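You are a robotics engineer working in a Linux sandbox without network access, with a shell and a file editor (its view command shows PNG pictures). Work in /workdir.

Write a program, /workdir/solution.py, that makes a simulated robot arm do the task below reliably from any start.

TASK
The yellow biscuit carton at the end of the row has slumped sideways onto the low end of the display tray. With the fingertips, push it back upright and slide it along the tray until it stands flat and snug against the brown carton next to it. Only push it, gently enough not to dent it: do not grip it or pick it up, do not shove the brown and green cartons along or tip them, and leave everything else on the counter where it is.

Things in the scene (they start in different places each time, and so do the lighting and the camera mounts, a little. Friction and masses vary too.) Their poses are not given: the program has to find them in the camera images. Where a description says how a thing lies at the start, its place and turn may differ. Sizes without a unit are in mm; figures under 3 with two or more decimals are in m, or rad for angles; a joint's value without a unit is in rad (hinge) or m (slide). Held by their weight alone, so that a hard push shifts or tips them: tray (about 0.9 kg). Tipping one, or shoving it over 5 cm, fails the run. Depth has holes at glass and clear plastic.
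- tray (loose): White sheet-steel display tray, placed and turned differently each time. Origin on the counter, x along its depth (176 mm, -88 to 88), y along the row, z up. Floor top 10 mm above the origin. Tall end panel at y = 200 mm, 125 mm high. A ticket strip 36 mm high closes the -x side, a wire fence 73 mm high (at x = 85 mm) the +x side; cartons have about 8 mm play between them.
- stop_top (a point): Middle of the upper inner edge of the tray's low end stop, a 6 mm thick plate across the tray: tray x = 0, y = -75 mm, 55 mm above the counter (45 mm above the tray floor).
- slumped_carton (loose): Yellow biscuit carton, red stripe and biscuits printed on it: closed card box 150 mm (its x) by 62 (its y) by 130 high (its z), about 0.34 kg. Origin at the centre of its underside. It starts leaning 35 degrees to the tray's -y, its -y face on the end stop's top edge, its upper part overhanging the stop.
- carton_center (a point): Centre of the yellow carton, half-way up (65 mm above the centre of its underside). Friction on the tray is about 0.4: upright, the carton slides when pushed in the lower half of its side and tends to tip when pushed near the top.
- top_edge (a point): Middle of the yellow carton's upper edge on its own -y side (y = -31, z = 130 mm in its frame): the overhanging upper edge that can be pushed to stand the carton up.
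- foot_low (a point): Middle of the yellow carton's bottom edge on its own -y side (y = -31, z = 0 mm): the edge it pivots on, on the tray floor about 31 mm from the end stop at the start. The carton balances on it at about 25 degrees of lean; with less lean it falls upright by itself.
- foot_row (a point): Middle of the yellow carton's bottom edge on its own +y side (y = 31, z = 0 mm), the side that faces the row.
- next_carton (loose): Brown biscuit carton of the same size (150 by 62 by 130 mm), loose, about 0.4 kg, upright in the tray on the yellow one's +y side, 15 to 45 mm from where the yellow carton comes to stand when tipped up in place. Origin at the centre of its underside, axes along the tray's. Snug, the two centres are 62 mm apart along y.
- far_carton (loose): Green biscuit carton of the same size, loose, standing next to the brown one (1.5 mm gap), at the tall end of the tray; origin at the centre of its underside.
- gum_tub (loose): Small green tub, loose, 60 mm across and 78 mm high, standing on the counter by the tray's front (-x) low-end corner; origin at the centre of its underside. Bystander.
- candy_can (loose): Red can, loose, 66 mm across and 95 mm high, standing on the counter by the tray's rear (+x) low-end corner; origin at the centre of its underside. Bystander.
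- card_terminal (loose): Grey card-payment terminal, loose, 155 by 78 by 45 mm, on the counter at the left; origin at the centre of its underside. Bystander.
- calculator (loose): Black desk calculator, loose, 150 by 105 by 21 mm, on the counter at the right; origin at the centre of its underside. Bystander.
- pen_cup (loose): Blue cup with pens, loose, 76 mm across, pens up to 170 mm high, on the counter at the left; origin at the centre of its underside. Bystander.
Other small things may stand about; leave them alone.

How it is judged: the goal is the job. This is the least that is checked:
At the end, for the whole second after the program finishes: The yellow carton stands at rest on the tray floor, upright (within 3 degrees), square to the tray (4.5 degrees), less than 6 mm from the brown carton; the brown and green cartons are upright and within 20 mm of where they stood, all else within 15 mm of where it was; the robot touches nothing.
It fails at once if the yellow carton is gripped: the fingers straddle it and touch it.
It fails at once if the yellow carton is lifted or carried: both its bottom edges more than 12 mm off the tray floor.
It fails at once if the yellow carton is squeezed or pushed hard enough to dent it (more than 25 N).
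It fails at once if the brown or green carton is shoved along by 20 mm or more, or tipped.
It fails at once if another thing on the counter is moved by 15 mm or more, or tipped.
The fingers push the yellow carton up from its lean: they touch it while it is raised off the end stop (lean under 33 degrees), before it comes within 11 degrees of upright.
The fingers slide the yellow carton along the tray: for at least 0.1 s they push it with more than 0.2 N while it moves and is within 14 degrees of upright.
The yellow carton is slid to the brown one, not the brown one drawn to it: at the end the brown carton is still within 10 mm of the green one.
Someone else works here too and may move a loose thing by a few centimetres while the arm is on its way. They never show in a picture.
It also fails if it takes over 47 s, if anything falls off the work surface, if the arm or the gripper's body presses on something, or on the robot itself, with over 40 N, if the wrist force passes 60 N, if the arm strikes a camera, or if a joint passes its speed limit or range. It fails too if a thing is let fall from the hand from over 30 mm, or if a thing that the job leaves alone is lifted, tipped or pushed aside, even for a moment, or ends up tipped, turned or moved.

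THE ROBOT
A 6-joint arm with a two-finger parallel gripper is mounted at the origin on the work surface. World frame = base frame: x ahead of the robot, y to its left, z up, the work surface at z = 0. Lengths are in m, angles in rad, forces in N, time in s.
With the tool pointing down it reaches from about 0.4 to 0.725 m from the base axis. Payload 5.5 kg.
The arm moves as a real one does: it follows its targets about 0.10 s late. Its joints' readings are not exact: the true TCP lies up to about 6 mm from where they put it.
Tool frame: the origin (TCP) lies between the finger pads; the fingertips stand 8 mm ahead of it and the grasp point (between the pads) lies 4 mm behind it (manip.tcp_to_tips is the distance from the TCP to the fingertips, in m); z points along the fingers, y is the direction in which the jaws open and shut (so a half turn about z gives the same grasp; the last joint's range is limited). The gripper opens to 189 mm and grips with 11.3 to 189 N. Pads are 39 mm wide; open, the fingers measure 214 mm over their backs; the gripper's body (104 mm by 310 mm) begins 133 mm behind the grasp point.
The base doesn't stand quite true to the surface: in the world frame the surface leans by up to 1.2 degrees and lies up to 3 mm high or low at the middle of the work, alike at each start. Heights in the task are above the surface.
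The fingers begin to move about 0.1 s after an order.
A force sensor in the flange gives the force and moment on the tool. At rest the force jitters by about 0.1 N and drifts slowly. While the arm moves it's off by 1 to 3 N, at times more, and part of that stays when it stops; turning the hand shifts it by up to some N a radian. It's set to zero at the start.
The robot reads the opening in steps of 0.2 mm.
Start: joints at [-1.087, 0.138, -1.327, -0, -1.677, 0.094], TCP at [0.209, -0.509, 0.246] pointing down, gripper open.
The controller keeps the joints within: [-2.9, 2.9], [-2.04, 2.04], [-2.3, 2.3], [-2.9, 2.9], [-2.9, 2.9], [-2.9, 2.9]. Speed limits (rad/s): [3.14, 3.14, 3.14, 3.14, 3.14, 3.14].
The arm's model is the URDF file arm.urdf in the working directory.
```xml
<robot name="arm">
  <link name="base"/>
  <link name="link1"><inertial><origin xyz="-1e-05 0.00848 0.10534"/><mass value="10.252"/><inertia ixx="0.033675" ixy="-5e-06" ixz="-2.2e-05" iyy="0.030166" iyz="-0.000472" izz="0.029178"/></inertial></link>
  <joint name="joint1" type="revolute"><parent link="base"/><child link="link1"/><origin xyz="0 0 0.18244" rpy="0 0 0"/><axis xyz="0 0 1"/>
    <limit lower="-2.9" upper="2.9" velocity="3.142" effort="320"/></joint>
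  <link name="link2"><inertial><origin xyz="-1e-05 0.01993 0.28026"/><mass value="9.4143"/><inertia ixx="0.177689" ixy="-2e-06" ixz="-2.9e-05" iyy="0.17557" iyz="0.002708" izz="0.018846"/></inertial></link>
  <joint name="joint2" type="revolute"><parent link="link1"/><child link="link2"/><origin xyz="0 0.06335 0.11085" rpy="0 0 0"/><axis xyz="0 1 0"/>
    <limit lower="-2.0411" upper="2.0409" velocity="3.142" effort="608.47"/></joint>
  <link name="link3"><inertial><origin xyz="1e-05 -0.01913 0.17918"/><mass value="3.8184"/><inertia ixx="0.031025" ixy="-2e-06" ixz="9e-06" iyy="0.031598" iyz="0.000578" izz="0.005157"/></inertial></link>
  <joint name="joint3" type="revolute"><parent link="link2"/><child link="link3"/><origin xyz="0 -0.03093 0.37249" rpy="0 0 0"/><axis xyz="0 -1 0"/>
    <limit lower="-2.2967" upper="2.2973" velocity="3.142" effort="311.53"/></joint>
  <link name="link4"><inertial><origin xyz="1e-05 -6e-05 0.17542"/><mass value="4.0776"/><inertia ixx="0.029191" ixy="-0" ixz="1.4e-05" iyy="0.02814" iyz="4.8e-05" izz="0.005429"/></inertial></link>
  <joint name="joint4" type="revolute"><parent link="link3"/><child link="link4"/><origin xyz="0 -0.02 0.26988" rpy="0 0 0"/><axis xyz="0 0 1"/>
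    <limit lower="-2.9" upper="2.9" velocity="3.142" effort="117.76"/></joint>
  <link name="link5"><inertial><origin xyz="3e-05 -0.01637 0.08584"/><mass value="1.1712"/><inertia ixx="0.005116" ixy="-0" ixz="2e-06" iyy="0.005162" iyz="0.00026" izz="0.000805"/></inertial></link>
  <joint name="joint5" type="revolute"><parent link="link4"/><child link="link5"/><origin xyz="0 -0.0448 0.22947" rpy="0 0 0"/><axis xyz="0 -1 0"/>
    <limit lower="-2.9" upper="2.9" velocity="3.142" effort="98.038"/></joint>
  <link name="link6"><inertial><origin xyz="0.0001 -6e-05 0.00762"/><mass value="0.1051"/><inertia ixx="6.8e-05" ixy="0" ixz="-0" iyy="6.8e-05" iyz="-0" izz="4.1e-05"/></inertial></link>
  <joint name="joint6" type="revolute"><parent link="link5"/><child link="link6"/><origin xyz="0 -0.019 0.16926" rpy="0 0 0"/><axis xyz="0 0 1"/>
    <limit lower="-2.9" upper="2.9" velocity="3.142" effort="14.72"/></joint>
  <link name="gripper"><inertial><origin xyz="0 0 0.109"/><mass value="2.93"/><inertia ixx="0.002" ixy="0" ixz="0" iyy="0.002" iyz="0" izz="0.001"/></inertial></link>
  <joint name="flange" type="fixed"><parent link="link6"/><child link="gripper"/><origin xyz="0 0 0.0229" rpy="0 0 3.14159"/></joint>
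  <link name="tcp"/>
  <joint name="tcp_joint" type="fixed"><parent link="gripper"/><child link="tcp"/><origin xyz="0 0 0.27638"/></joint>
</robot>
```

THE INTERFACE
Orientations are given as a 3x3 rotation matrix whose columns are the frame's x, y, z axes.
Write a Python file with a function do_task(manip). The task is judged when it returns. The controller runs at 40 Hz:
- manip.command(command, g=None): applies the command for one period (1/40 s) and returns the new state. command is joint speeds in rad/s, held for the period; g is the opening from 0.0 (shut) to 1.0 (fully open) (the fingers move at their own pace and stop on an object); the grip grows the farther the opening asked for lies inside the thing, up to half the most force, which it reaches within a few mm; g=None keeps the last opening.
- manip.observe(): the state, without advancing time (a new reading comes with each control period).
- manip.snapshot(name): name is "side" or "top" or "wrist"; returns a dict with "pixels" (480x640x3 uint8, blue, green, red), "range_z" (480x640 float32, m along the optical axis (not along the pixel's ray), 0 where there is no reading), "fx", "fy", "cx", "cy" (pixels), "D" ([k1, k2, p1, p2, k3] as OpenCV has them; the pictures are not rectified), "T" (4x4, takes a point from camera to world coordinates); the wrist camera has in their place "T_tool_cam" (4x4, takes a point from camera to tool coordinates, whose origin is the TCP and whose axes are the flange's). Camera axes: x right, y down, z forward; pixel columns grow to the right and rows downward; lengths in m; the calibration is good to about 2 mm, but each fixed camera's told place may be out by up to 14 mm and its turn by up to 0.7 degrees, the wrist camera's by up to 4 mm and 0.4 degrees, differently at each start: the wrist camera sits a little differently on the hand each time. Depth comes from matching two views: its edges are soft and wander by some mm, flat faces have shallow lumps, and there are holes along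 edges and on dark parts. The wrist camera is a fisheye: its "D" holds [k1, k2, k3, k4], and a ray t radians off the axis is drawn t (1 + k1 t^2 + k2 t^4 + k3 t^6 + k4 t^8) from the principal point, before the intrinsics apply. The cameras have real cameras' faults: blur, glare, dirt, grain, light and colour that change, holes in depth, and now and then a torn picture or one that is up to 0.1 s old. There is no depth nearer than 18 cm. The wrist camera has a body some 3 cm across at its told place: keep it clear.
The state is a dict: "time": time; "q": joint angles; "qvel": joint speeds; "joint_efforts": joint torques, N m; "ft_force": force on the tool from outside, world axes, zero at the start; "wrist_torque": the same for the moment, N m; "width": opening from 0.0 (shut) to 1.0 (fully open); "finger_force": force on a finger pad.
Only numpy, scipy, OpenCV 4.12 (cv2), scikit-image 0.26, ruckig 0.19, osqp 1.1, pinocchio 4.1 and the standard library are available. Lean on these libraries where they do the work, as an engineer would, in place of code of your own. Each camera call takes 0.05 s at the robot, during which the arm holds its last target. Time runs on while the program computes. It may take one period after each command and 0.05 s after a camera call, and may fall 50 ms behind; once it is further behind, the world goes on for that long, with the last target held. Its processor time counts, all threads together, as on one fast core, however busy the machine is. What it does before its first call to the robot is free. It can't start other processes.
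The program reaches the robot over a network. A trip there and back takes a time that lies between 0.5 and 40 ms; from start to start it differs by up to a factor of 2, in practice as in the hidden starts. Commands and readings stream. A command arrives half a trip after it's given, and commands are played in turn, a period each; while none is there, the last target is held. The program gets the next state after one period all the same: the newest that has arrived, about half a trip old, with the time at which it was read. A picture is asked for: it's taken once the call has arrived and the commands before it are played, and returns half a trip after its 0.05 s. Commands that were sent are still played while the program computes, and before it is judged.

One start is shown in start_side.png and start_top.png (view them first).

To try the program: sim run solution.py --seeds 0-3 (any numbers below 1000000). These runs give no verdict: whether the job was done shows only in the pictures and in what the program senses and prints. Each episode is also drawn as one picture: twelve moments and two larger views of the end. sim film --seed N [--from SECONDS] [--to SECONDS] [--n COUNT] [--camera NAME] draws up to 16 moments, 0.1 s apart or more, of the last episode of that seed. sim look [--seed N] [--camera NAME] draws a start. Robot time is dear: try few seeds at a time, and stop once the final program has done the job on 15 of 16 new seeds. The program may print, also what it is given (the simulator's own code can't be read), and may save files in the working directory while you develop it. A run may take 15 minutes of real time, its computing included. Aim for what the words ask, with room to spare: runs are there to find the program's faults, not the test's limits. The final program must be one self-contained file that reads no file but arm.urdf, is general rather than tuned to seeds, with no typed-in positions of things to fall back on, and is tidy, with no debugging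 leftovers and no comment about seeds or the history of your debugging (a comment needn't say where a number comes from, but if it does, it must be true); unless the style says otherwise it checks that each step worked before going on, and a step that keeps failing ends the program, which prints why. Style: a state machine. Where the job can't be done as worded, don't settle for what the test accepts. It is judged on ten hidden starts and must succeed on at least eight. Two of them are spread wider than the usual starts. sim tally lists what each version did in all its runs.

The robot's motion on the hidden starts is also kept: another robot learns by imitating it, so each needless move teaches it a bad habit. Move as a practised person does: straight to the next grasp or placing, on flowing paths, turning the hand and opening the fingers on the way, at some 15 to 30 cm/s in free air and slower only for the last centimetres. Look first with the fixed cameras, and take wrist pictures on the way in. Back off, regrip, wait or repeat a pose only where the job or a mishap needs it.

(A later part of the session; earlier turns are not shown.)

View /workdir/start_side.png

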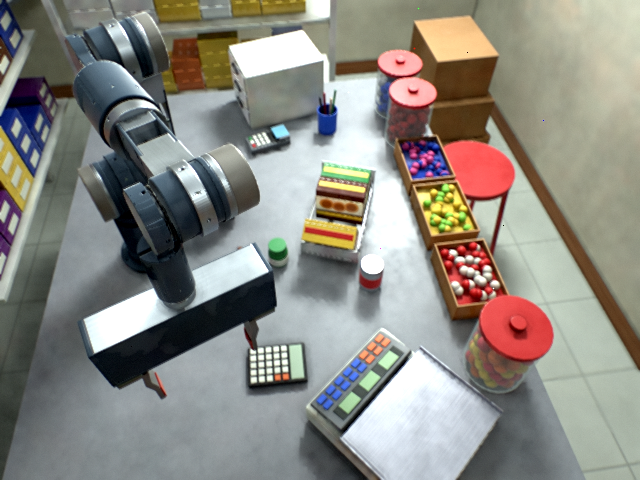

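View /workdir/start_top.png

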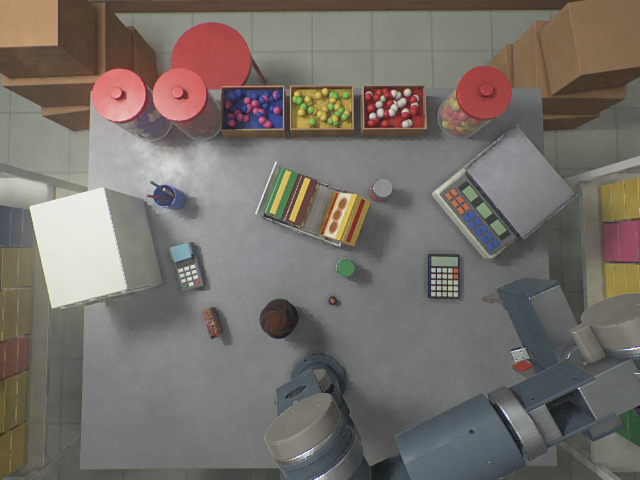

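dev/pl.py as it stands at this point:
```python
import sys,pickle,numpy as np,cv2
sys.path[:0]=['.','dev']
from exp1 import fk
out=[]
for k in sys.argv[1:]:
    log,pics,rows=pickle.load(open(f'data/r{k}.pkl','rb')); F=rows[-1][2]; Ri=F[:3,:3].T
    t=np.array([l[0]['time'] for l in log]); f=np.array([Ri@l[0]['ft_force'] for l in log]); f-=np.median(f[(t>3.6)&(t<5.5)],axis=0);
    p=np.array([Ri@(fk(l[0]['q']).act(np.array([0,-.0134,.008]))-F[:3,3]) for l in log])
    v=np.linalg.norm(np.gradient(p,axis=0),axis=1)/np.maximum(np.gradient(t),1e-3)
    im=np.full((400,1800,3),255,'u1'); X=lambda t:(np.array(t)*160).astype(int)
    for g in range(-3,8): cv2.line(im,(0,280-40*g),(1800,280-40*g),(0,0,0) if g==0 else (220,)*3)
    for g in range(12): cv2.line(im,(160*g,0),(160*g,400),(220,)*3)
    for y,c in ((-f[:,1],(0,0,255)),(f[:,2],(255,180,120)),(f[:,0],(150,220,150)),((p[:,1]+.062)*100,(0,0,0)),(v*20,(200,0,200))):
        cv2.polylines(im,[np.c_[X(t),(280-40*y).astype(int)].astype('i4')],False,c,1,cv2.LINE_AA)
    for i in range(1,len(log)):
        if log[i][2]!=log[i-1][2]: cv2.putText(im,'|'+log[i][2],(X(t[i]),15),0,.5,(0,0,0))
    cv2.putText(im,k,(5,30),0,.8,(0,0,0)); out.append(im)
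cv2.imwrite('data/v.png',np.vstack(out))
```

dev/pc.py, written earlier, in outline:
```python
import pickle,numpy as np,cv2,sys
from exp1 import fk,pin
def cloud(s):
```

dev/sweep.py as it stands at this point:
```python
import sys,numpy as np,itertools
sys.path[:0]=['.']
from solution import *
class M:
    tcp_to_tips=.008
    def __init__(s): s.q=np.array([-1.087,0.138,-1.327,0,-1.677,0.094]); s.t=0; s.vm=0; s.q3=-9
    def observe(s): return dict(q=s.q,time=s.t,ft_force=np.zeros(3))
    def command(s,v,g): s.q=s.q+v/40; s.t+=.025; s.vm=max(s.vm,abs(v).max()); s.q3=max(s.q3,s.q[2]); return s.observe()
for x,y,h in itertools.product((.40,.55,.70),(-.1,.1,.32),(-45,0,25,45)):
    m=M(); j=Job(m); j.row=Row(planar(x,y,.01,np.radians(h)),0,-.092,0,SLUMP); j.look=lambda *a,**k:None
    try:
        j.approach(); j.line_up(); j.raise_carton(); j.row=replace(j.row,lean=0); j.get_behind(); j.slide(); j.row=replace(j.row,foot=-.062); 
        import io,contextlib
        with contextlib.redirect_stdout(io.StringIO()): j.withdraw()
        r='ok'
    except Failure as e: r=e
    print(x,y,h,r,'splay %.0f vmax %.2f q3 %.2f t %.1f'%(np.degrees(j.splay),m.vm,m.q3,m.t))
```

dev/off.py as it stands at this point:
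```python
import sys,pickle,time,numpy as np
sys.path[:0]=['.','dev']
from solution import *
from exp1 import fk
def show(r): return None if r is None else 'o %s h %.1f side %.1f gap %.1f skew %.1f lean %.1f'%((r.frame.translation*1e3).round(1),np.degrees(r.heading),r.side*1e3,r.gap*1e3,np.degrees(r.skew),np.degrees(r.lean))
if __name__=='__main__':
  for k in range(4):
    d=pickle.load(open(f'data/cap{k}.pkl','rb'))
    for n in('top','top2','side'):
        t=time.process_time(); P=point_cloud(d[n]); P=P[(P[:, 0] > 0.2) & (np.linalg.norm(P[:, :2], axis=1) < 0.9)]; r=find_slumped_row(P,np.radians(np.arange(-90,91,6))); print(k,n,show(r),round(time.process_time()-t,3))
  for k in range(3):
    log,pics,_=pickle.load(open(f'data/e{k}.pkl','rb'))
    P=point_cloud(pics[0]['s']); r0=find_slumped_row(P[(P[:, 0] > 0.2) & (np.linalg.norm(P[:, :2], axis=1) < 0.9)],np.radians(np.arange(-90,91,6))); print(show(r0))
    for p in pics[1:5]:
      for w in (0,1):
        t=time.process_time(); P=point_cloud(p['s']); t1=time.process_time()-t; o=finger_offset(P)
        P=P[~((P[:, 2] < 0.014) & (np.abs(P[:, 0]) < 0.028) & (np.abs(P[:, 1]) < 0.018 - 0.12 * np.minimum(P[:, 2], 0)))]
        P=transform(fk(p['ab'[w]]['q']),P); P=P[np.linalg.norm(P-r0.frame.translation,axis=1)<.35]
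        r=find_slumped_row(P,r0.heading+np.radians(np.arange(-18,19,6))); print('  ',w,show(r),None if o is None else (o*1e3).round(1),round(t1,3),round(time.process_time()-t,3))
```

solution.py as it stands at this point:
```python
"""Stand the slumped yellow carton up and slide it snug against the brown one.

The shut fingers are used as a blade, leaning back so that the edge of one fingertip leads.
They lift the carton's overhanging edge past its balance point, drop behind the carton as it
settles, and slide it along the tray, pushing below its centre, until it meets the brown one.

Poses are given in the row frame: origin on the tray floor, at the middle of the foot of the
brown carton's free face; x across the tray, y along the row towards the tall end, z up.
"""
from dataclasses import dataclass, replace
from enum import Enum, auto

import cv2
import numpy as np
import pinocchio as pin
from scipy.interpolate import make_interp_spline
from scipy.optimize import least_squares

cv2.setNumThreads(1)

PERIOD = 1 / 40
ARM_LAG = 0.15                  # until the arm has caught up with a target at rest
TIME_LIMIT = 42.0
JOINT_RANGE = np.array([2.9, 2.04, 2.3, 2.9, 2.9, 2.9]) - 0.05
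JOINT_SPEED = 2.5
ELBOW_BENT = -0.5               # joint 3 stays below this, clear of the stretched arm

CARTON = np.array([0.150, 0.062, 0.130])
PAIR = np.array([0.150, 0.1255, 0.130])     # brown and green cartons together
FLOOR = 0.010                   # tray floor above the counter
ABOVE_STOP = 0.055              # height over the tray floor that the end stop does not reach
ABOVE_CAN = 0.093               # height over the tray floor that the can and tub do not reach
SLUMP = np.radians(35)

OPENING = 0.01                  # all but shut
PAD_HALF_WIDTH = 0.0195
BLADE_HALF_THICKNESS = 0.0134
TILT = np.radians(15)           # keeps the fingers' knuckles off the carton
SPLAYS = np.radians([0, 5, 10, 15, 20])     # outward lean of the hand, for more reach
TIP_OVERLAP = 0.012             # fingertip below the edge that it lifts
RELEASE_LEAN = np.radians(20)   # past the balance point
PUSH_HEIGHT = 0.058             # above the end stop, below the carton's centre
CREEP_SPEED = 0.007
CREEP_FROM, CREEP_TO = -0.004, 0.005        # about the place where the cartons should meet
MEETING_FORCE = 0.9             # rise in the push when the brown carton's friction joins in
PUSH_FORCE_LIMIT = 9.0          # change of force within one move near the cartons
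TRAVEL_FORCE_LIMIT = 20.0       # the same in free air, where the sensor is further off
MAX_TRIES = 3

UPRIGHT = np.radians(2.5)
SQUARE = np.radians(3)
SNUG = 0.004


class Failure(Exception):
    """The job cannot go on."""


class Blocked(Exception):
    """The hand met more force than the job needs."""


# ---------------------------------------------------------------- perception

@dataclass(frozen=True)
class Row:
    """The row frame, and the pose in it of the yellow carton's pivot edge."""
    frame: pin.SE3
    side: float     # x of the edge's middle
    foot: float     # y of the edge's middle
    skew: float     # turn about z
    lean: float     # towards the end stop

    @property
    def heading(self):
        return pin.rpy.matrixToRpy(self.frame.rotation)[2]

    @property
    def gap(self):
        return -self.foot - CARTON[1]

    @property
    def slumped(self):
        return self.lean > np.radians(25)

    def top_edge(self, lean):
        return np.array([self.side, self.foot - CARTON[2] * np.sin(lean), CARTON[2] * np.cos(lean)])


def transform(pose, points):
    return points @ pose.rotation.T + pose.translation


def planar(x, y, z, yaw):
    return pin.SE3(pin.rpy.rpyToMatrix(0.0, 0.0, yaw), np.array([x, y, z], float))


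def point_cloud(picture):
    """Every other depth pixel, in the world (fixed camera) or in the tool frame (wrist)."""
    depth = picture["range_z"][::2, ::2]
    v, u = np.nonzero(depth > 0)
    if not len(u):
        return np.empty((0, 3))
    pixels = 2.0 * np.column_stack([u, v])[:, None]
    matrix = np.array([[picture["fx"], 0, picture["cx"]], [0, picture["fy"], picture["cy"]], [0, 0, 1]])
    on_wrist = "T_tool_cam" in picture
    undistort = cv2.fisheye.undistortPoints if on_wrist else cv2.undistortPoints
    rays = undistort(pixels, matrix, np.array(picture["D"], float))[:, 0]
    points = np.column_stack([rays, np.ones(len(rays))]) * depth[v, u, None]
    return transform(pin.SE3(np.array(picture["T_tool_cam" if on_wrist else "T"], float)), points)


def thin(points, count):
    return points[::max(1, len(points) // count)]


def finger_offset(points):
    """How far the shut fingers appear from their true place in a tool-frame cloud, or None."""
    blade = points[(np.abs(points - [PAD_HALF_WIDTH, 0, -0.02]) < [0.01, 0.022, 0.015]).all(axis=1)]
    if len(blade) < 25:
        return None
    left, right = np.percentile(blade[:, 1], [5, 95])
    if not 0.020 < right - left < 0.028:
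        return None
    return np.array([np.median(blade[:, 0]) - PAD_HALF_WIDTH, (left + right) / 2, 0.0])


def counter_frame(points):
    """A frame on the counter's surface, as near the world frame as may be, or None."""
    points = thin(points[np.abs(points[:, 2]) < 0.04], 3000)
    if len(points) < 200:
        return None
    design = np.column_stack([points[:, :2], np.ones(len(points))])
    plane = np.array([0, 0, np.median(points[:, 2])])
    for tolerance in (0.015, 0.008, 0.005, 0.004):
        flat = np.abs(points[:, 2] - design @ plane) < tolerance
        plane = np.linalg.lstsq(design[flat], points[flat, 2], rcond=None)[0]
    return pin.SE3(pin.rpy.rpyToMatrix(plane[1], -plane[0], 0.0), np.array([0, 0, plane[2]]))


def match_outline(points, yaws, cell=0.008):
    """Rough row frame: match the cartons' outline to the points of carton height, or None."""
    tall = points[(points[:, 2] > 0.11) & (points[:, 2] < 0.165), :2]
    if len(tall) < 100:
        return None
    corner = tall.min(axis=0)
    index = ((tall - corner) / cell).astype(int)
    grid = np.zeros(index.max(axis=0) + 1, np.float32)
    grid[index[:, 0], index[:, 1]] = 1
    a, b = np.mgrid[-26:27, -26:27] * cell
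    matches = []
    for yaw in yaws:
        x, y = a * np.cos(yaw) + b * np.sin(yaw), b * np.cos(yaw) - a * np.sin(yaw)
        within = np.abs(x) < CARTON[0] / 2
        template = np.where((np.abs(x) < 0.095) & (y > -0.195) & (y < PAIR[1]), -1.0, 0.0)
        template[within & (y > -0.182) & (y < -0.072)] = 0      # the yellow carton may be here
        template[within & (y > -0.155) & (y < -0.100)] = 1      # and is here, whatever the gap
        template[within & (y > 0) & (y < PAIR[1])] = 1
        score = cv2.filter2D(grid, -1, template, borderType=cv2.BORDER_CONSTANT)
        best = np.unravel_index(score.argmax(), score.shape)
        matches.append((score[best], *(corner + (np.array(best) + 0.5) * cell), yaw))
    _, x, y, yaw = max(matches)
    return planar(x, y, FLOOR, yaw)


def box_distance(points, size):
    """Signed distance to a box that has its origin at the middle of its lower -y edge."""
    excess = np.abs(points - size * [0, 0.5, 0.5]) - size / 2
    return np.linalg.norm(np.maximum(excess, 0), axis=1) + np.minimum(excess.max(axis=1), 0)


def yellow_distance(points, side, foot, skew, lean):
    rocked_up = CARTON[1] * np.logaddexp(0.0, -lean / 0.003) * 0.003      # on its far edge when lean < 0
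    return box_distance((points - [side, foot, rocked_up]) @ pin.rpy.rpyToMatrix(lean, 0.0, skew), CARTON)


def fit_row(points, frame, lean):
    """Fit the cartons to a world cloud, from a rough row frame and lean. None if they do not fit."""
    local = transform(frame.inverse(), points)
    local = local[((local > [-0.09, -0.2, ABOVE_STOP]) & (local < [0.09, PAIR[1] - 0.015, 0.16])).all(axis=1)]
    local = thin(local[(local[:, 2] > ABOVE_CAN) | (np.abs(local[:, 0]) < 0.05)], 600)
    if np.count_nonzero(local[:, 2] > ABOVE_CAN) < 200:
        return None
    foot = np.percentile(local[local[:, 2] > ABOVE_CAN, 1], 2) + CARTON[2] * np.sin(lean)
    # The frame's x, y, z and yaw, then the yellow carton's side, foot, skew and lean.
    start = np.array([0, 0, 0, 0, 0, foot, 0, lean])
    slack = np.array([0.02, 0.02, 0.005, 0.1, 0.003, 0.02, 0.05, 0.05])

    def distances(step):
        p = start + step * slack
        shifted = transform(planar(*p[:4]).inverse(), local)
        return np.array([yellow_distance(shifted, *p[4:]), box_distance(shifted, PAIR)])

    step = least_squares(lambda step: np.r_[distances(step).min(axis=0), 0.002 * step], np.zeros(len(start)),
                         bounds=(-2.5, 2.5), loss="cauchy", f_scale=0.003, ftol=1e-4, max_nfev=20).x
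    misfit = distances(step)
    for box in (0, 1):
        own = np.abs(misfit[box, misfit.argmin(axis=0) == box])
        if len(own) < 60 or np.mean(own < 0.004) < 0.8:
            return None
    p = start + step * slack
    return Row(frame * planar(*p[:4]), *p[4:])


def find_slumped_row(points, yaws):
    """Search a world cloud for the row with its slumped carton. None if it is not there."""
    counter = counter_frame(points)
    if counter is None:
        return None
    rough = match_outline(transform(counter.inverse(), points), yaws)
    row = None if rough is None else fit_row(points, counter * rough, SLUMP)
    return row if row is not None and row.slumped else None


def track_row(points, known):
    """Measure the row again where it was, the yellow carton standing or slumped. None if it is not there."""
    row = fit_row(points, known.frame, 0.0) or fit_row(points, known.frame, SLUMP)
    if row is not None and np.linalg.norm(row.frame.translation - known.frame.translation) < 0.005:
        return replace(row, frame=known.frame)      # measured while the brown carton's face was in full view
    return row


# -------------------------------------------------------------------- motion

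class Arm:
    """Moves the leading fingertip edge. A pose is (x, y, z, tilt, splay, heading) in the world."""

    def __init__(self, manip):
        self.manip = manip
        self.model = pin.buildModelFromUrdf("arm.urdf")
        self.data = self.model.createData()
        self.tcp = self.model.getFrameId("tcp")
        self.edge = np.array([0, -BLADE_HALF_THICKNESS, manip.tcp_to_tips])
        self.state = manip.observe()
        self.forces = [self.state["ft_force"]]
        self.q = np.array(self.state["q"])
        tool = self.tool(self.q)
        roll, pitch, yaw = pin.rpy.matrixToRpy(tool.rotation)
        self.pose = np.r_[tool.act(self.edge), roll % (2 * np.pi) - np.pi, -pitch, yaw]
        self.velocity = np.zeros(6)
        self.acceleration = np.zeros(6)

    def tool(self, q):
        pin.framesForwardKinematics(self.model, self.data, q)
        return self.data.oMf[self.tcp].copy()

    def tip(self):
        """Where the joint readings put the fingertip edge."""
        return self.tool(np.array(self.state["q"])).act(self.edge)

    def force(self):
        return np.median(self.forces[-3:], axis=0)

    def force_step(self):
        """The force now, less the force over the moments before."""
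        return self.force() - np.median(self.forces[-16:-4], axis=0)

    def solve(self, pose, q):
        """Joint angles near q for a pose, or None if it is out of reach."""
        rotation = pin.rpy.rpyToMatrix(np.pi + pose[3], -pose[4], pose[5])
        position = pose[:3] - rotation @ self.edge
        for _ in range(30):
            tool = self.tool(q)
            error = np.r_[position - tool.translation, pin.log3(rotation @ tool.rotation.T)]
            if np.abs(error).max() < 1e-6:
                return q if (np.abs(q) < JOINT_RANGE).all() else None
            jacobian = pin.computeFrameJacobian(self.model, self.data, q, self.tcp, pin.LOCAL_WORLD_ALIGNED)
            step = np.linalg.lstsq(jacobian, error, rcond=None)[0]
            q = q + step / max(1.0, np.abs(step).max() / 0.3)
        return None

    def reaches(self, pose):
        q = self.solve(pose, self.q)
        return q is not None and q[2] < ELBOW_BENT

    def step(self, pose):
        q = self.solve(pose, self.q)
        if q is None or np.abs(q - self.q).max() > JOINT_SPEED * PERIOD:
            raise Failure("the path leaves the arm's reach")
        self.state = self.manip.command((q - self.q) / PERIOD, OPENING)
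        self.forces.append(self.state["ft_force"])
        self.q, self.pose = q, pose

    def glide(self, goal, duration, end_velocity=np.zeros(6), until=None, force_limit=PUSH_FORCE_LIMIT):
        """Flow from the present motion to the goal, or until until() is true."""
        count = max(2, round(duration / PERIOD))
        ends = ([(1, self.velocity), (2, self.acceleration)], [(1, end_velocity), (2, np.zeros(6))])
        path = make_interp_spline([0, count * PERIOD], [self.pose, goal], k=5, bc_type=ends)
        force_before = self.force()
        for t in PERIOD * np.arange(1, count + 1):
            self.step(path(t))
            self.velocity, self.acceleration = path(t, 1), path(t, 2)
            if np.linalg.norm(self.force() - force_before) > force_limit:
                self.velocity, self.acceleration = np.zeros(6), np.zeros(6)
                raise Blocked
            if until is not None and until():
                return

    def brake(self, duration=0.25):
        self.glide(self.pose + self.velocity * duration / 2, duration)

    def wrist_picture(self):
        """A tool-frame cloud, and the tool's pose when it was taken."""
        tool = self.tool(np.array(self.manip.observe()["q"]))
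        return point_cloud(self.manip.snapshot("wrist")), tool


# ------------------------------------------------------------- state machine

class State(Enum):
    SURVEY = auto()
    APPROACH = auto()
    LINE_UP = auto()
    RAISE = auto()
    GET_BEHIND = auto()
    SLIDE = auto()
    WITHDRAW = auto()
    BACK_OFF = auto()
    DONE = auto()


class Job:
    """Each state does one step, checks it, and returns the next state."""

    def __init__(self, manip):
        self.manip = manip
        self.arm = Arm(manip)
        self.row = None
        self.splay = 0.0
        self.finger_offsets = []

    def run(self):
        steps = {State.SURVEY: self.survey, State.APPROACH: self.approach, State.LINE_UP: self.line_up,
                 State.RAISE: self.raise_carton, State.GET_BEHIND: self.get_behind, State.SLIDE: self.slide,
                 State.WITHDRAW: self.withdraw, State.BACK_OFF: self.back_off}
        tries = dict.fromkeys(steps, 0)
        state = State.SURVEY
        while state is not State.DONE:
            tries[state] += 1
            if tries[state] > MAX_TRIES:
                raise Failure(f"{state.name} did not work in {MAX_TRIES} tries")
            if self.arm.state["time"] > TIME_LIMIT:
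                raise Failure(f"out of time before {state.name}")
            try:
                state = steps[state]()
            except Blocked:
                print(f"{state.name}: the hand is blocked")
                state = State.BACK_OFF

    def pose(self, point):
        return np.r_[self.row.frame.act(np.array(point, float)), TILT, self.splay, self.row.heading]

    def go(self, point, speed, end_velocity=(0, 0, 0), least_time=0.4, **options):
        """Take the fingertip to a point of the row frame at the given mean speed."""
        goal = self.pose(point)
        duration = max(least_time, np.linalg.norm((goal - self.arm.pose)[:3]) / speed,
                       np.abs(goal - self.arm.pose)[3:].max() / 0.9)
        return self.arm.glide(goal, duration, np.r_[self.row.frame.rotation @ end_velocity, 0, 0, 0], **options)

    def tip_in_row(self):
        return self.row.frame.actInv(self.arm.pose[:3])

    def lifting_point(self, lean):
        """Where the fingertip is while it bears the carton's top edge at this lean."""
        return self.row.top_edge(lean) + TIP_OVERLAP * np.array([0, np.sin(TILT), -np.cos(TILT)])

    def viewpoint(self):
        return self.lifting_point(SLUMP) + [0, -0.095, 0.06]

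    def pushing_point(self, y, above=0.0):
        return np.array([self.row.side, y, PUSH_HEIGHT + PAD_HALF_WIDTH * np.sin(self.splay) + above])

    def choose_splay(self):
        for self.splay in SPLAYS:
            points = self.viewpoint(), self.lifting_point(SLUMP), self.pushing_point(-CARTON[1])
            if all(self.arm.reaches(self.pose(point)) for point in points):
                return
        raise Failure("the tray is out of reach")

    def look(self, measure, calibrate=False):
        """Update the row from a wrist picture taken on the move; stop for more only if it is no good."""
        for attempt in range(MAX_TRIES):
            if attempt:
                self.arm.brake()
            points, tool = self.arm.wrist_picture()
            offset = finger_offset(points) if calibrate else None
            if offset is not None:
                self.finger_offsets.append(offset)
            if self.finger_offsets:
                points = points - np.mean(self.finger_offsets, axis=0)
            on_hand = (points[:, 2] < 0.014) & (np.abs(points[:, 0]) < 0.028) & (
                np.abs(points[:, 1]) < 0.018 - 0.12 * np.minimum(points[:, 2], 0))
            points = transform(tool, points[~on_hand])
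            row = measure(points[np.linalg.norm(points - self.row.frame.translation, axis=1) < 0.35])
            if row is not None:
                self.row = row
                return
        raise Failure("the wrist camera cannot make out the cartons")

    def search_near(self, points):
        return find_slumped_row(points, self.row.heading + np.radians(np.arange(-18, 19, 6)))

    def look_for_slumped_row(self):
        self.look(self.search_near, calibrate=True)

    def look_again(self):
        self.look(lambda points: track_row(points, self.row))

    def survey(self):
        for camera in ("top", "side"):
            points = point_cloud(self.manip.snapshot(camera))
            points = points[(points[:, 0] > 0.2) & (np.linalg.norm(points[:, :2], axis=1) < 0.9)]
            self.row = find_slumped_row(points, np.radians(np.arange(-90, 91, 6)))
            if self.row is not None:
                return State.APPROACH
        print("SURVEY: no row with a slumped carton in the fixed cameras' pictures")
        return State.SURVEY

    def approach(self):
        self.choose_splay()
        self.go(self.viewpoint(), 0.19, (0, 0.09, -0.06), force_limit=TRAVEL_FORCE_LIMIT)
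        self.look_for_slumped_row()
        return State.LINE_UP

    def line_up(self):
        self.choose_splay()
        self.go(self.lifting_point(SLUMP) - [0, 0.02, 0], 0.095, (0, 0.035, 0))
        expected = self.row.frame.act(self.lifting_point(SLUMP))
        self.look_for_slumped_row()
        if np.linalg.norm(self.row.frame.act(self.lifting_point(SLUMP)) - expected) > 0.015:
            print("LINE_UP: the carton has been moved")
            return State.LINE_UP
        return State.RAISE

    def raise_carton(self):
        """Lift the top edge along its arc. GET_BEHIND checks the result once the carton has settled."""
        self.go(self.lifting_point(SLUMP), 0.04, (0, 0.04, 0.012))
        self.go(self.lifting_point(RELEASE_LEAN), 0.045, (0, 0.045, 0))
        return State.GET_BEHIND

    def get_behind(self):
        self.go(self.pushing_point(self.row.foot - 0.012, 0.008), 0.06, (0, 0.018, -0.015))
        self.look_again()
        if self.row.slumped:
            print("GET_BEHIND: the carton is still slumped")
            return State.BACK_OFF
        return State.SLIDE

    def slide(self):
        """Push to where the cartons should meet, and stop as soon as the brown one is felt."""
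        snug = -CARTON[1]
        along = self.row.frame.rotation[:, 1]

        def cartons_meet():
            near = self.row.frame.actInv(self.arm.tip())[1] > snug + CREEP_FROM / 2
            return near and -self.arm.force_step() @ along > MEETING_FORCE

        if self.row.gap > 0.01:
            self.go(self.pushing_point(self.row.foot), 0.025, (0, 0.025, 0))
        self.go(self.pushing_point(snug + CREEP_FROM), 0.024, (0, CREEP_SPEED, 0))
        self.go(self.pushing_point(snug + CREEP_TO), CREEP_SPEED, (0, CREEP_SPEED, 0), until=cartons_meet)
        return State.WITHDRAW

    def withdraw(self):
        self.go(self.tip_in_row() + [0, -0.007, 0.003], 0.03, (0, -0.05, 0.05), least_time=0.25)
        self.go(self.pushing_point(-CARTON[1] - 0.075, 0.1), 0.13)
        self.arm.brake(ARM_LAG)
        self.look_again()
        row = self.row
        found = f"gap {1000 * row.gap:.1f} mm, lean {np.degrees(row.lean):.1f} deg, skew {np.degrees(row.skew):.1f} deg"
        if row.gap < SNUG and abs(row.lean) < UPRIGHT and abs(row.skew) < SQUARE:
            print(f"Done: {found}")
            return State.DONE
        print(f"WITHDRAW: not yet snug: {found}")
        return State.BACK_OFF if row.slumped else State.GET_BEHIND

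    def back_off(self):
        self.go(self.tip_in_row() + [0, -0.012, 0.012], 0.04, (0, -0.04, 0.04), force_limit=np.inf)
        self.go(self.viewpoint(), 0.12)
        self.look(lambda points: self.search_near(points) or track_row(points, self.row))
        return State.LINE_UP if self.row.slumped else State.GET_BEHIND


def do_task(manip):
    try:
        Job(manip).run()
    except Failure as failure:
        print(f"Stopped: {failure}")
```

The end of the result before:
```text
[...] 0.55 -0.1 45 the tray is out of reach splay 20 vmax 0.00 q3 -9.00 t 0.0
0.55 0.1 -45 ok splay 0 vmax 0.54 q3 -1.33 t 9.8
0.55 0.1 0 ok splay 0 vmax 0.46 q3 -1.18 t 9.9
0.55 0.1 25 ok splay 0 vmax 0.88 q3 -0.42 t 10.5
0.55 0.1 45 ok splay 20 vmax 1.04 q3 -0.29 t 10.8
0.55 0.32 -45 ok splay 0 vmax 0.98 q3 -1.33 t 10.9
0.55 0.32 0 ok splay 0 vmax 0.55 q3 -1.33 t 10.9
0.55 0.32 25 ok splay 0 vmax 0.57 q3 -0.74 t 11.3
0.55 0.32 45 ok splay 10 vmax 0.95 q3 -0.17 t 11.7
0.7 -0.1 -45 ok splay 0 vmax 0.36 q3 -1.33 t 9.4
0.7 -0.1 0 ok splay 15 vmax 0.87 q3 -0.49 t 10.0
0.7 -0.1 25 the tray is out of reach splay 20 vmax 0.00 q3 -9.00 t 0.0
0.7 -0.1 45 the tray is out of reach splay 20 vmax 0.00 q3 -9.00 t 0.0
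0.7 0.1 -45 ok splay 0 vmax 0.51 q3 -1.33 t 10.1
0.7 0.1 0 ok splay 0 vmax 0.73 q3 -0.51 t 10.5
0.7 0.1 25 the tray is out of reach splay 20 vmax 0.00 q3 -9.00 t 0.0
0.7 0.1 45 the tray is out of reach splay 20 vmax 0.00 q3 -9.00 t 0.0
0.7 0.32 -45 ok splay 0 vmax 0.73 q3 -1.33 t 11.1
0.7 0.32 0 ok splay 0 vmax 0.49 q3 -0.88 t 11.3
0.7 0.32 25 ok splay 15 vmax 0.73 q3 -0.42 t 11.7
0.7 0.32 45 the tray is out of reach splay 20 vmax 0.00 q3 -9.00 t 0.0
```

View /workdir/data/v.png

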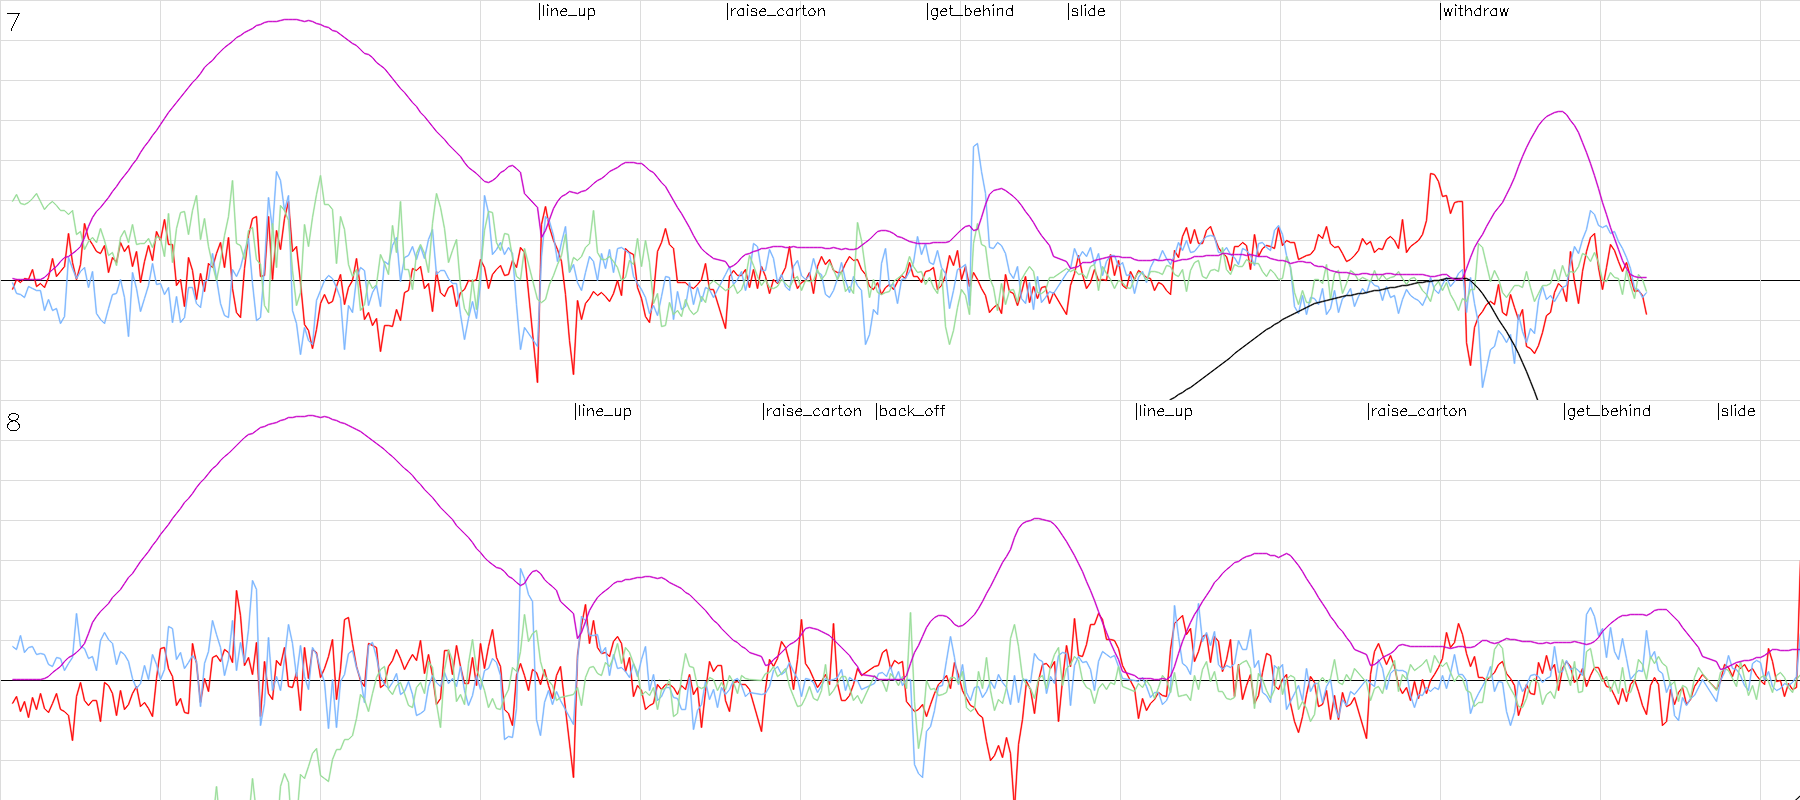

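```bash
cd /workdir; python - <<'E'
s=open('solution.py').read()
def R(a,b):
    global s
    assert a in s,a
    s=s.replace(a,b)
R("def fit_row(points, frame, lean):","def fit_row(points, frame, lean, tolerance=WRIST_TOLERANCE):")
R("own < 0.004","own < tolerance")
R("def find_slumped_row(points, yaws):","def find_slumped_row(points, yaws, tolerance=WRIST_TOLERANCE):")
R("counter * rough, SLUMP)","counter * rough, SLUMP, tolerance)")
R("np.radians(np.arange(-90, 91, 6)))","np.radians(np.arange(-90, 91, 6)), FIXED_TOLERANCE)")
R("SLUMP = np.radians(35)\n","SLUMP = np.radians(35)\nWRIST_TOLERANCE = 0.004         # how near the fitted cartons most of a camera's points must lie\nFIXED_TOLERANCE = 0.008\n")
R("ELBOW_BENT = -0.5               # joint 3 stays below this, clear of the stretched arm","ELBOW_LIMITS = (-0.75, -0.35)   # joint 3, well clear and just clear of the stretched arm")
R("np.radians([0, 5, 10, 15, 20])     # outward lean of the hand, for more reach","np.radians([0, 5, 10, 15, 20, 25, 30])      # outward lean of the hand, for more reach")
R('''    def reaches(self, pose):
        q = self.solve(pose, self.q)
        return q is not None and q[2] < ELBOW_BENT''','''    def reaches(self, pose, elbow_limit):
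        q = self.solve(pose, self.q)
        return q is not None and q[2] < elbow_limit''')
R('''        for self.splay in SPLAYS:
''','''        for elbow_limit, self.splay in product(ELBOW_LIMITS, SPLAYS):
''')
R("self.arm.reaches(self.pose(point)) for","self.arm.reaches(self.pose(point), elbow_limit) for")
R("from enum import Enum, auto\n","from enum import Enum, auto\nfrom itertools import product\n")
R('''    def line_up(self):
        self.choose_splay()
''','''    def line_up(self):
''')
open('solution.py','w').write(s)
E
sed -i 's/itertools.product((.40,.55,.70),(-.1,.1,.32),(-45,0,25,45))/itertools.product((.41,.55,.63,.70),(-.06,.1,.3),(-35,20,33))/' dev/sweep.py; python dev/sweep.py
sed -i 's/np.radians(np.arange(-90,91,6)))/np.radians(np.arange(-90,91,6)),.008)/g' dev/off.py; python dev/off.py | head -12
```

```text
0.41 -0.06 -35 ok splay 0 vmax 0.81 q3 -1.33 t 8.7
0.41 -0.06 20 ok splay 0 vmax 1.07 q3 -0.89 t 9.3
0.41 -0.06 33 ok splay 0 vmax 1.01 q3 -0.64 t 9.6
0.41 0.1 -35 the tray is out of reach splay 30 vmax 0.00 q3 -9.00 t 0.0
0.41 0.1 20 ok splay 0 vmax 0.67 q3 -1.22 t 9.8
0.41 0.1 33 ok splay 0 vmax 0.67 q3 -0.98 t 10.1
0.41 0.3 -35 the tray is out of reach splay 30 vmax 0.00 q3 -9.00 t 0.0
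0.41 0.3 20 ok splay 0 vmax 0.58 q3 -1.33 t 10.7
0.41 0.3 33 ok splay 0 vmax 0.59 q3 -1.14 t 11.0
0.55 -0.06 -35 ok splay 0 vmax 0.41 q3 -1.33 t 9.0
0.55 -0.06 20 ok splay 15 vmax 0.88 q3 -0.62 t 9.8
0.55 -0.06 33 ok splay 20 vmax 1.39 q3 -0.08 t 10.1
0.55 0.1 -35 ok splay 0 vmax 0.46 q3 -1.33 t 9.7
0.55 0.1 20 ok splay 0 vmax 0.72 q3 -0.63 t 10.3
0.55 0.1 33 ok splay 15 vmax 0.73 q3 -0.67 t 10.6
0.55 0.3 -35 ok splay 0 vmax 0.72 q3 -1.33 t 10.7
0.55 0.3 20 ok splay 0 vmax 0.52 q3 -0.90 t 11.1
0.55 0.3 33 ok splay 5 vmax 0.66 q3 -0.62 t 11.4
0.63 -0.06 -35 ok splay 0 vmax 0.39 q3 -1.33 t 9.3
0.63 -0.06 20 ok splay 30 vmax 0.91 q3 -0.65 t 10.1
0.63 -0.06 33 the tray is out of reach splay 30 vmax 0.00 q3 -9.00 t 0.0
0.63 0.1 -35 ok splay 0 vmax 0.47 q3 -1.33 t 9.9
0.63 0.1 20 ok splay 15 vmax 0.65 q3 -0.71 t 10.6
0.63 0.1 33 ok splay 30 vmax 0.77 q3 -0.65 t 10.8
0.63 0.3 -35 ok splay 0 vmax 0.65 q3 -1.33 t 10.8
0.63 0.3 20 ok splay 5 vmax 0.61 q3 -0.66 t 11.3
0.63 0.3 33 ok splay 20 vmax 0.61 q3 -0.71 t 11.6
0.7 -0.06 -35 ok splay 0 vmax 0.37 q3 -1.27 t 9.6
0.7 -0.06 20 ok splay 30 vmax 1.22 q3 -0.11 t 10.5
0.7 -0.06 33 the tray is out of reach splay 30 vmax 0.00 q3 -9.00 t 0.0
0.7 0.1 -35 ok splay 0 vmax 0.47 q3 -1.33 t 10.1
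0.7 0.1 20 ok splay 25 vmax 0.66 q3 -0.69 t 10.8
0.7 0.1 33 the path leaves the arm's reach splay 30 vmax 1.96 q3 -0.08 t 3.1
0.7 0.3 -35 ok splay 0 vmax 0.61 q3 -1.33 t 11.0
0.7 0.3 20 ok splay 15 vmax 0.58 q3 -0.67 t 11.6
0.7 0.3 33 ok splay 30 vmax 0.64 q3 -0.66 t 11.8
0 top o [549.7  35.8  17.7] h -22.1 side -7.3 gap 43.1 skew -0.5 lean 35.0 0.13
0 top2 o [550.8  35.5  17.7] h -21.6 side 0.3 gap 45.0 skew 0.5 lean 34.0 0.11
0 side o [524.3  35.3  11.7] h -22.8 side 3.4 gap 40.4 skew 3.1 lean 34.7 0.113
1 top o [519.8  91.1   5.7] h 21.5 side -3.6 gap 15.8 skew -1.0 lean 36.6 0.106
1 top2 o [520.1  92.7   6. ] h 22.5 side -6.6 gap 16.0 skew -2.8 lean 36.8 0.101
1 side o [528.1  63.5  -1.3] h 16.4 side 1.1 gap 16.8 skew 6.9 lean 34.4 0.092
2 top o [581.5  92.2  22.1] h -17.4 side -2.2 gap 33.3 skew -0.3 lean 36.1 0.101
2 top2 o [580.1  92.2  21.6] h -17.3 side 0.0 gap 31.1 skew -0.8 lean 36.7 0.102
2 side o [575.3 104.3  14.5] h -18.2 side 3.5 gap 26.6 skew -0.3 lean 41.2 0.112
3 top o [547.8  22.7  14.2] h 4.5 side -4.9 gap 21.8 skew -1.6 lean 35.5 0.103
3 top2 o [547.9  24.8  13.9] h 5.7 side -7.5 gap 22.5 skew -2.5 lean 35.7 0.106
3 side o [555.   29.4  -3.7] h 5.4 side -7.5 gap 25.2 skew -3.7 lean 31.6 0.122
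```

```bash
cd /workdir; python - <<'E'
s=open('solution.py').read()
def R(a,b):
    global s
    assert a in s,a
    s=s.replace(a,b)
R("[0, 5, 10, 15, 20, 25, 30])      # outward lean of the hand, for more reach","[0, 5, -5, 10, -10, 15, -15, 20, 25, 30])   # lean across the tray, to reach far or near")
R("np.sin(self.splay) + above","abs(np.sin(self.splay)) + above")
R('''    def viewpoint(self):
        return self.lifting_point(SLUMP) + [0, -0.095, 0.06]
''','''    def viewpoint(self, across=0.0):
        """Behind and above the slumped carton, on the side from which the hand comes across the tray."""
        return self.lifting_point(SLUMP) + [-0.04 * across, -0.095, 0.06]
''')
R('''    def choose_splay(self):
        for elbow_limit, self.splay in product(ELBOW_LIMITS, SPLAYS):
            points = self.viewpoint(), self.lifting_point(SLUMP), self.pushing_point(-CARTON[1])
''','''    def choose_splay(self, viewpoint):
        for elbow_limit, self.splay in product(ELBOW_LIMITS, SPLAYS):
            points = viewpoint, self.lifting_point(SLUMP), self.pushing_point(-CARTON[1])
''')
R('''        self.choose_splay()
        self.go(self.viewpoint(), 0.19, (0, 0.09, -0.06), force''','''        way = self.viewpoint() - self.tip_in_row()
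        across = way[0] / np.linalg.norm(way)
        self.choose_splay(self.viewpoint(across))
        self.go(self.viewpoint(across), 0.195, (0.07 * across, 0.085, -0.05), force''')
open('solution.py','w').write(s)
E
python dev/sweep.py | awk '{print}' | grep -v 'splay 0 '
printf '\nSPLAYS=np.radians([30])\n' > /tmp/a.py; printf '\nSPLAYS=np.radians([-15])\n' > /tmp/b.py
cat solution.py /tmp/a.py dev/hook.py > dev/try1.py; sim run dev/try1.py --seeds 4; cat solution.py /tmp/b.py dev/hook.py > dev/try2.py; sim run dev/try2.py --seeds 6; python dev/pl.py 9 10
```

View /workdir/data/v.png

```text
0.41 0.1 -35 ok splay -5 vmax 0.53 q3 -1.33 t 9.4
0.41 0.3 -35 ok splay -10 vmax 0.63 q3 -1.33 t 10.4
0.55 -0.06 20 ok splay 15 vmax 1.06 q3 -0.80 t 9.6
0.55 -0.06 33 ok splay 15 vmax 1.26 q3 -0.23 t 9.9
0.55 0.1 33 ok splay 10 vmax 0.72 q3 -0.76 t 10.4
0.63 -0.06 20 ok splay 25 vmax 0.99 q3 -0.71 t 10.0
0.63 -0.06 33 the tray is out of reach splay 30 vmax 0.00 q3 -9.00 t 0.0
0.63 0.1 20 ok splay 10 vmax 0.58 q3 -0.80 t 10.4
0.63 0.1 33 ok splay 25 vmax 0.78 q3 -0.73 t 10.7
0.63 0.3 33 ok splay 15 vmax 0.53 q3 -0.83 t 11.4
0.7 -0.06 20 ok splay 25 vmax 1.08 q3 -0.30 t 10.3
0.7 -0.06 33 the tray is out of reach splay 30 vmax 0.00 q3 -9.00 t 0.0
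0.7 0.1 20 ok splay 20 vmax 0.61 q3 -0.78 t 10.7
0.7 0.1 33 ok splay 25 vmax 1.02 q3 -0.21 t 10.9
0.7 0.3 20 ok splay 10 vmax 0.52 q3 -0.78 t 11.4
0.7 0.3 33 ok splay 25 vmax 0.56 q3 -0.79 t 11.6
seed 4: ran (10.57 s)
  peaks (forces smoothed over 0.04 s; joint_speed as a share of its limit): {'wrist_N': 2.77, 'joint_speed': 0.23}
  printed:
      0.06 survey o [661.4 -22.6  -2.9] h -20.6 side -0.3 gap 31.2 skew -0.6 lean 37.1 splay 0
      2.27 approach o [667.1 -25.5  10.2] h -19.2 side -0.7 gap 30.8 skew 0.1 lean 34.7 splay 30
      3.33 line_up o [669.2 -25.7   9.1] h -19.3 side -1.6 gap 31.1 skew 0.3 lean 35.1 splay 30
      5.39 get_behind o [669.2 -25.7   9.1] h -19.3 side -1.4 gap 30.7 skew -0.0 lean 3.6 splay 30
      9.16 withdraw o [669.2 -25.7   9.1] h -19.3 side -0.9 gap 2.0 skew 0.0 lean -0.4 splay 30
    Done: gap 2.0 mm, lean -0.4 deg, skew 0.0 deg
      saved 9 offs [[0.0, -0.3, 0.0], [0.1, 0.5, 0.0]]
seed 4 drawn, picture: /workdir/pics/film_18_4.png
1 run
seed 6: ran (10.07 s)
  peaks (forces smoothed over 0.04 s; joint_speed as a share of its limit): {'wrist_N': 2.93, 'joint_speed': 0.19}
  printed:
      0.05 survey o [446.   89.5   8.7] h -5.1 side 2.2 gap 16.2 skew -1.0 lean 36.2 splay 0
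      2.18 approach o [446.1  95.4  12. ] h -5.9 side 3.5 gap 18.9 skew 0.2 lean 34.7 splay -15
      3.26 line_up o [446.6  94.9  11.1] h -5.8 side 3.3 gap 18.9 skew -0.2 lean 34.8 splay -15
      5.39 get_behind o [446.6  94.9  11.1] h -5.8 side 0.0 gap 16.4 skew -1.8 lean -0.7 splay -15
      8.67 withdraw o [446.6  94.9  11.1] h -5.8 side -0.7 gap 0.2 skew -2.3 lean -0.4 splay -15
    Done: gap 0.2 mm, lean -0.4 deg, skew -2.3 deg
      saved 10 offs [[-0.8, 1.3, 0.0], [-0.9, 1.3, 0.0]]
seed 6 drawn, picture: /workdir/pics/film_19_6.png
1 run
```

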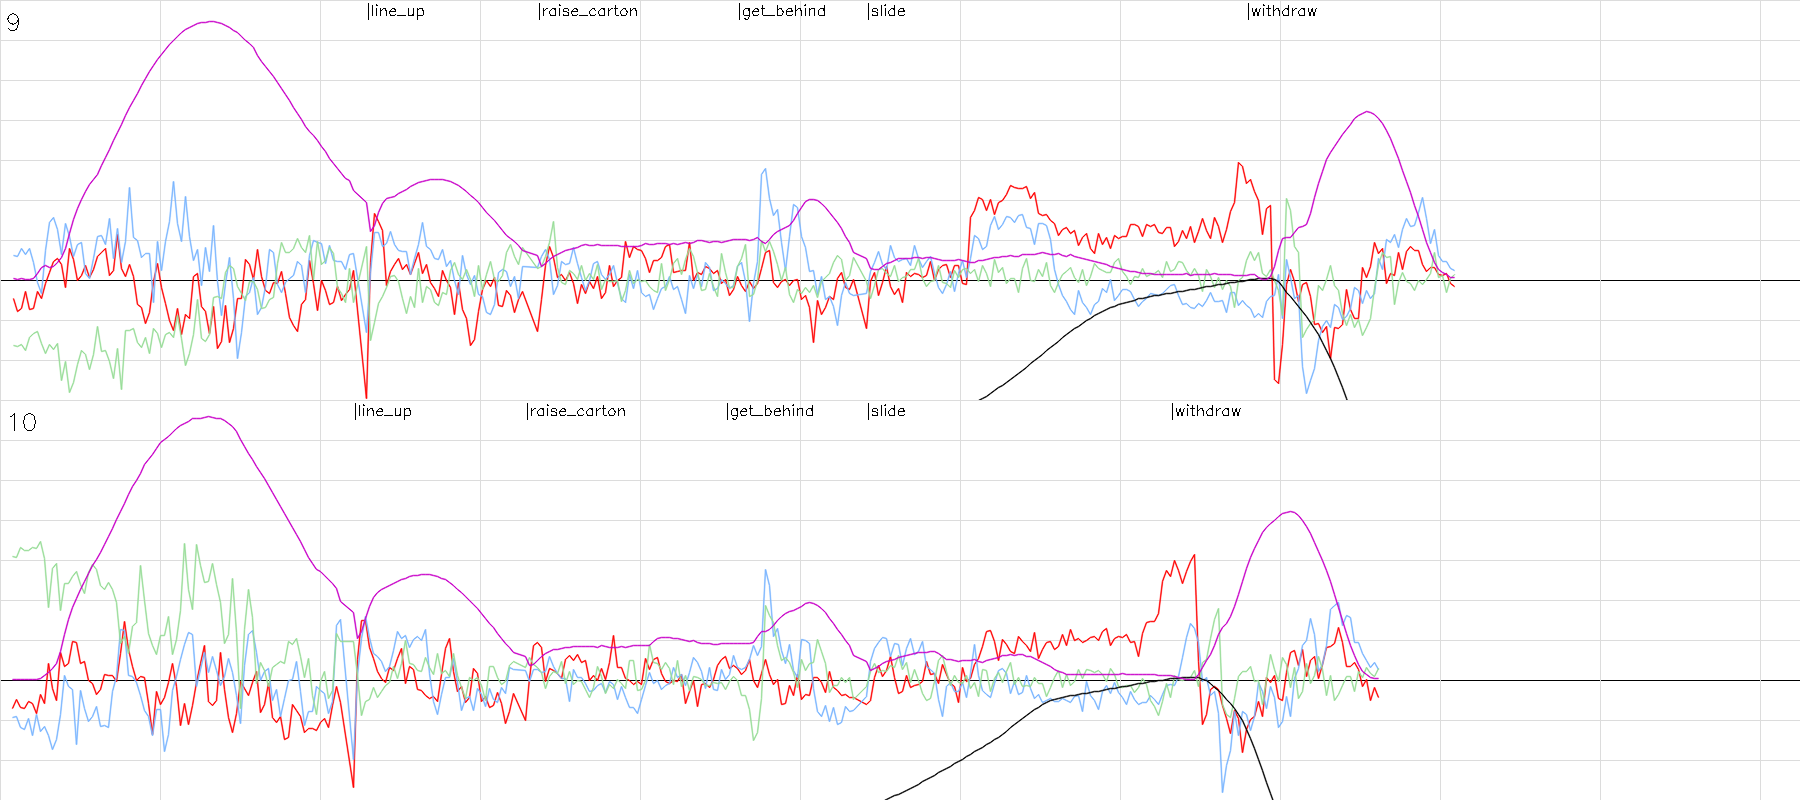

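```bash
cd /workdir; cat > dev/truth.py <<'E'
# independent plane fits to the final wrist cloud, in the line-up frame
import sys,pickle,numpy as np
sys.path[:0]=['.','dev']
from pc import cloud,fk
def face(W,y0):
    Q=W[(abs(W[:,1]-y0)<.008)&(abs(W[:,0])<.068)&(W[:,2]>.05)&(W[:,2]<.122)]
    A=np.c_[np.ones(len(Q)),Q[:,0],Q[:,2]-.065]; k=np.ones(len(Q),bool)
    for t in(.004,.002,.0015): c=np.linalg.lstsq(A[k],Q[k,1],rcond=None)[0]; k=abs(Q[:,1]-A@c)<t
    return c
for k in sys.argv[1:]:
    log,pics,rows=pickle.load(open(f'data/r{k}.pkl','rb')); F=rows[-1][2]; o=[]
    for tag,y0 in(('line_up',0),('end',-.062)):
        p=[p for p in pics if p['tag']==tag and p['name']=='wrist'][-1]
        P,c=cloud(p['s']); T=fk(p['a']['q']); o.append(face((P@T.rotation.T+T.translation-F[:3,3])@F[:3,:3],y0))
    b,y=o; t=np.array([l[0]['time'] for l in log]); sl=[l for l in log if l[2]=='slide']
    f=np.array([-F[:3,1]@l[0]['ft_force'] for l in log]); i=[n for n,l in enumerate(log) if l[2]=='slide'][-1]
    tip=max((F[:3,1]@(fk(l[0]['q']).act(np.array([0,-.0134,.008]))-F[:3,3])) for l in log)+.062
    print(k,'gap %.1f  yaw vs brown %.1f  lean vs brown %.1f | step %.1f N  tip past contact %.1f mm | reported gap %.1f skew %.1f'%((b[0]-y[0]-.062)*1e3,np.degrees(y[1]-b[1]),np.degrees(b[2]-y[2]),np.median(f[i-1:i+5])-np.median(f[i-16:i-5]),tip*1e3,(-rows[-1][4]-.062)*1e3,np.degrees(rows[-1][5])))
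E
python dev/truth.py 3 4 5 6 7 8 9 10
```

```text
3 gap -0.0  yaw vs brown -0.2  lean vs brown -0.2 | step 2.1 N  tip past contact -0.2 mm | reported gap 1.6 skew -0.6
4 gap -0.7  yaw vs brown 0.1  lean vs brown -0.8 | step 1.5 N  tip past contact 1.3 mm | reported gap 0.2 skew 0.7
5 gap -1.3  yaw vs brown -0.0  lean vs brown -0.3 | step 1.3 N  tip past contact 1.7 mm | reported gap -1.1 skew -0.5
6 gap -0.6  yaw vs brown -0.0  lean vs brown -0.2 | step 1.7 N  tip past contact 0.3 mm | reported gap 1.5 skew -0.9
7 gap 0.5  yaw vs brown -0.0  lean vs brown -0.7 | step 1.4 N  tip past contact 0.5 mm | reported gap 2.2 skew 1.2
8 gap -0.3  yaw vs brown 0.3  lean vs brown 0.7 | step 0.6 N  tip past contact -0.0 mm | reported gap 0.7 skew -1.1
9 gap -1.6  yaw vs brown 0.5  lean vs brown 0.4 | step 1.2 N  tip past contact 0.4 mm | reported gap 2.0 skew 0.0
10 gap -0.4  yaw vs brown -0.0  lean vs brown 0.3 | step 1.6 N  tip past contact 0.6 mm | reported gap 0.2 skew -2.3
```

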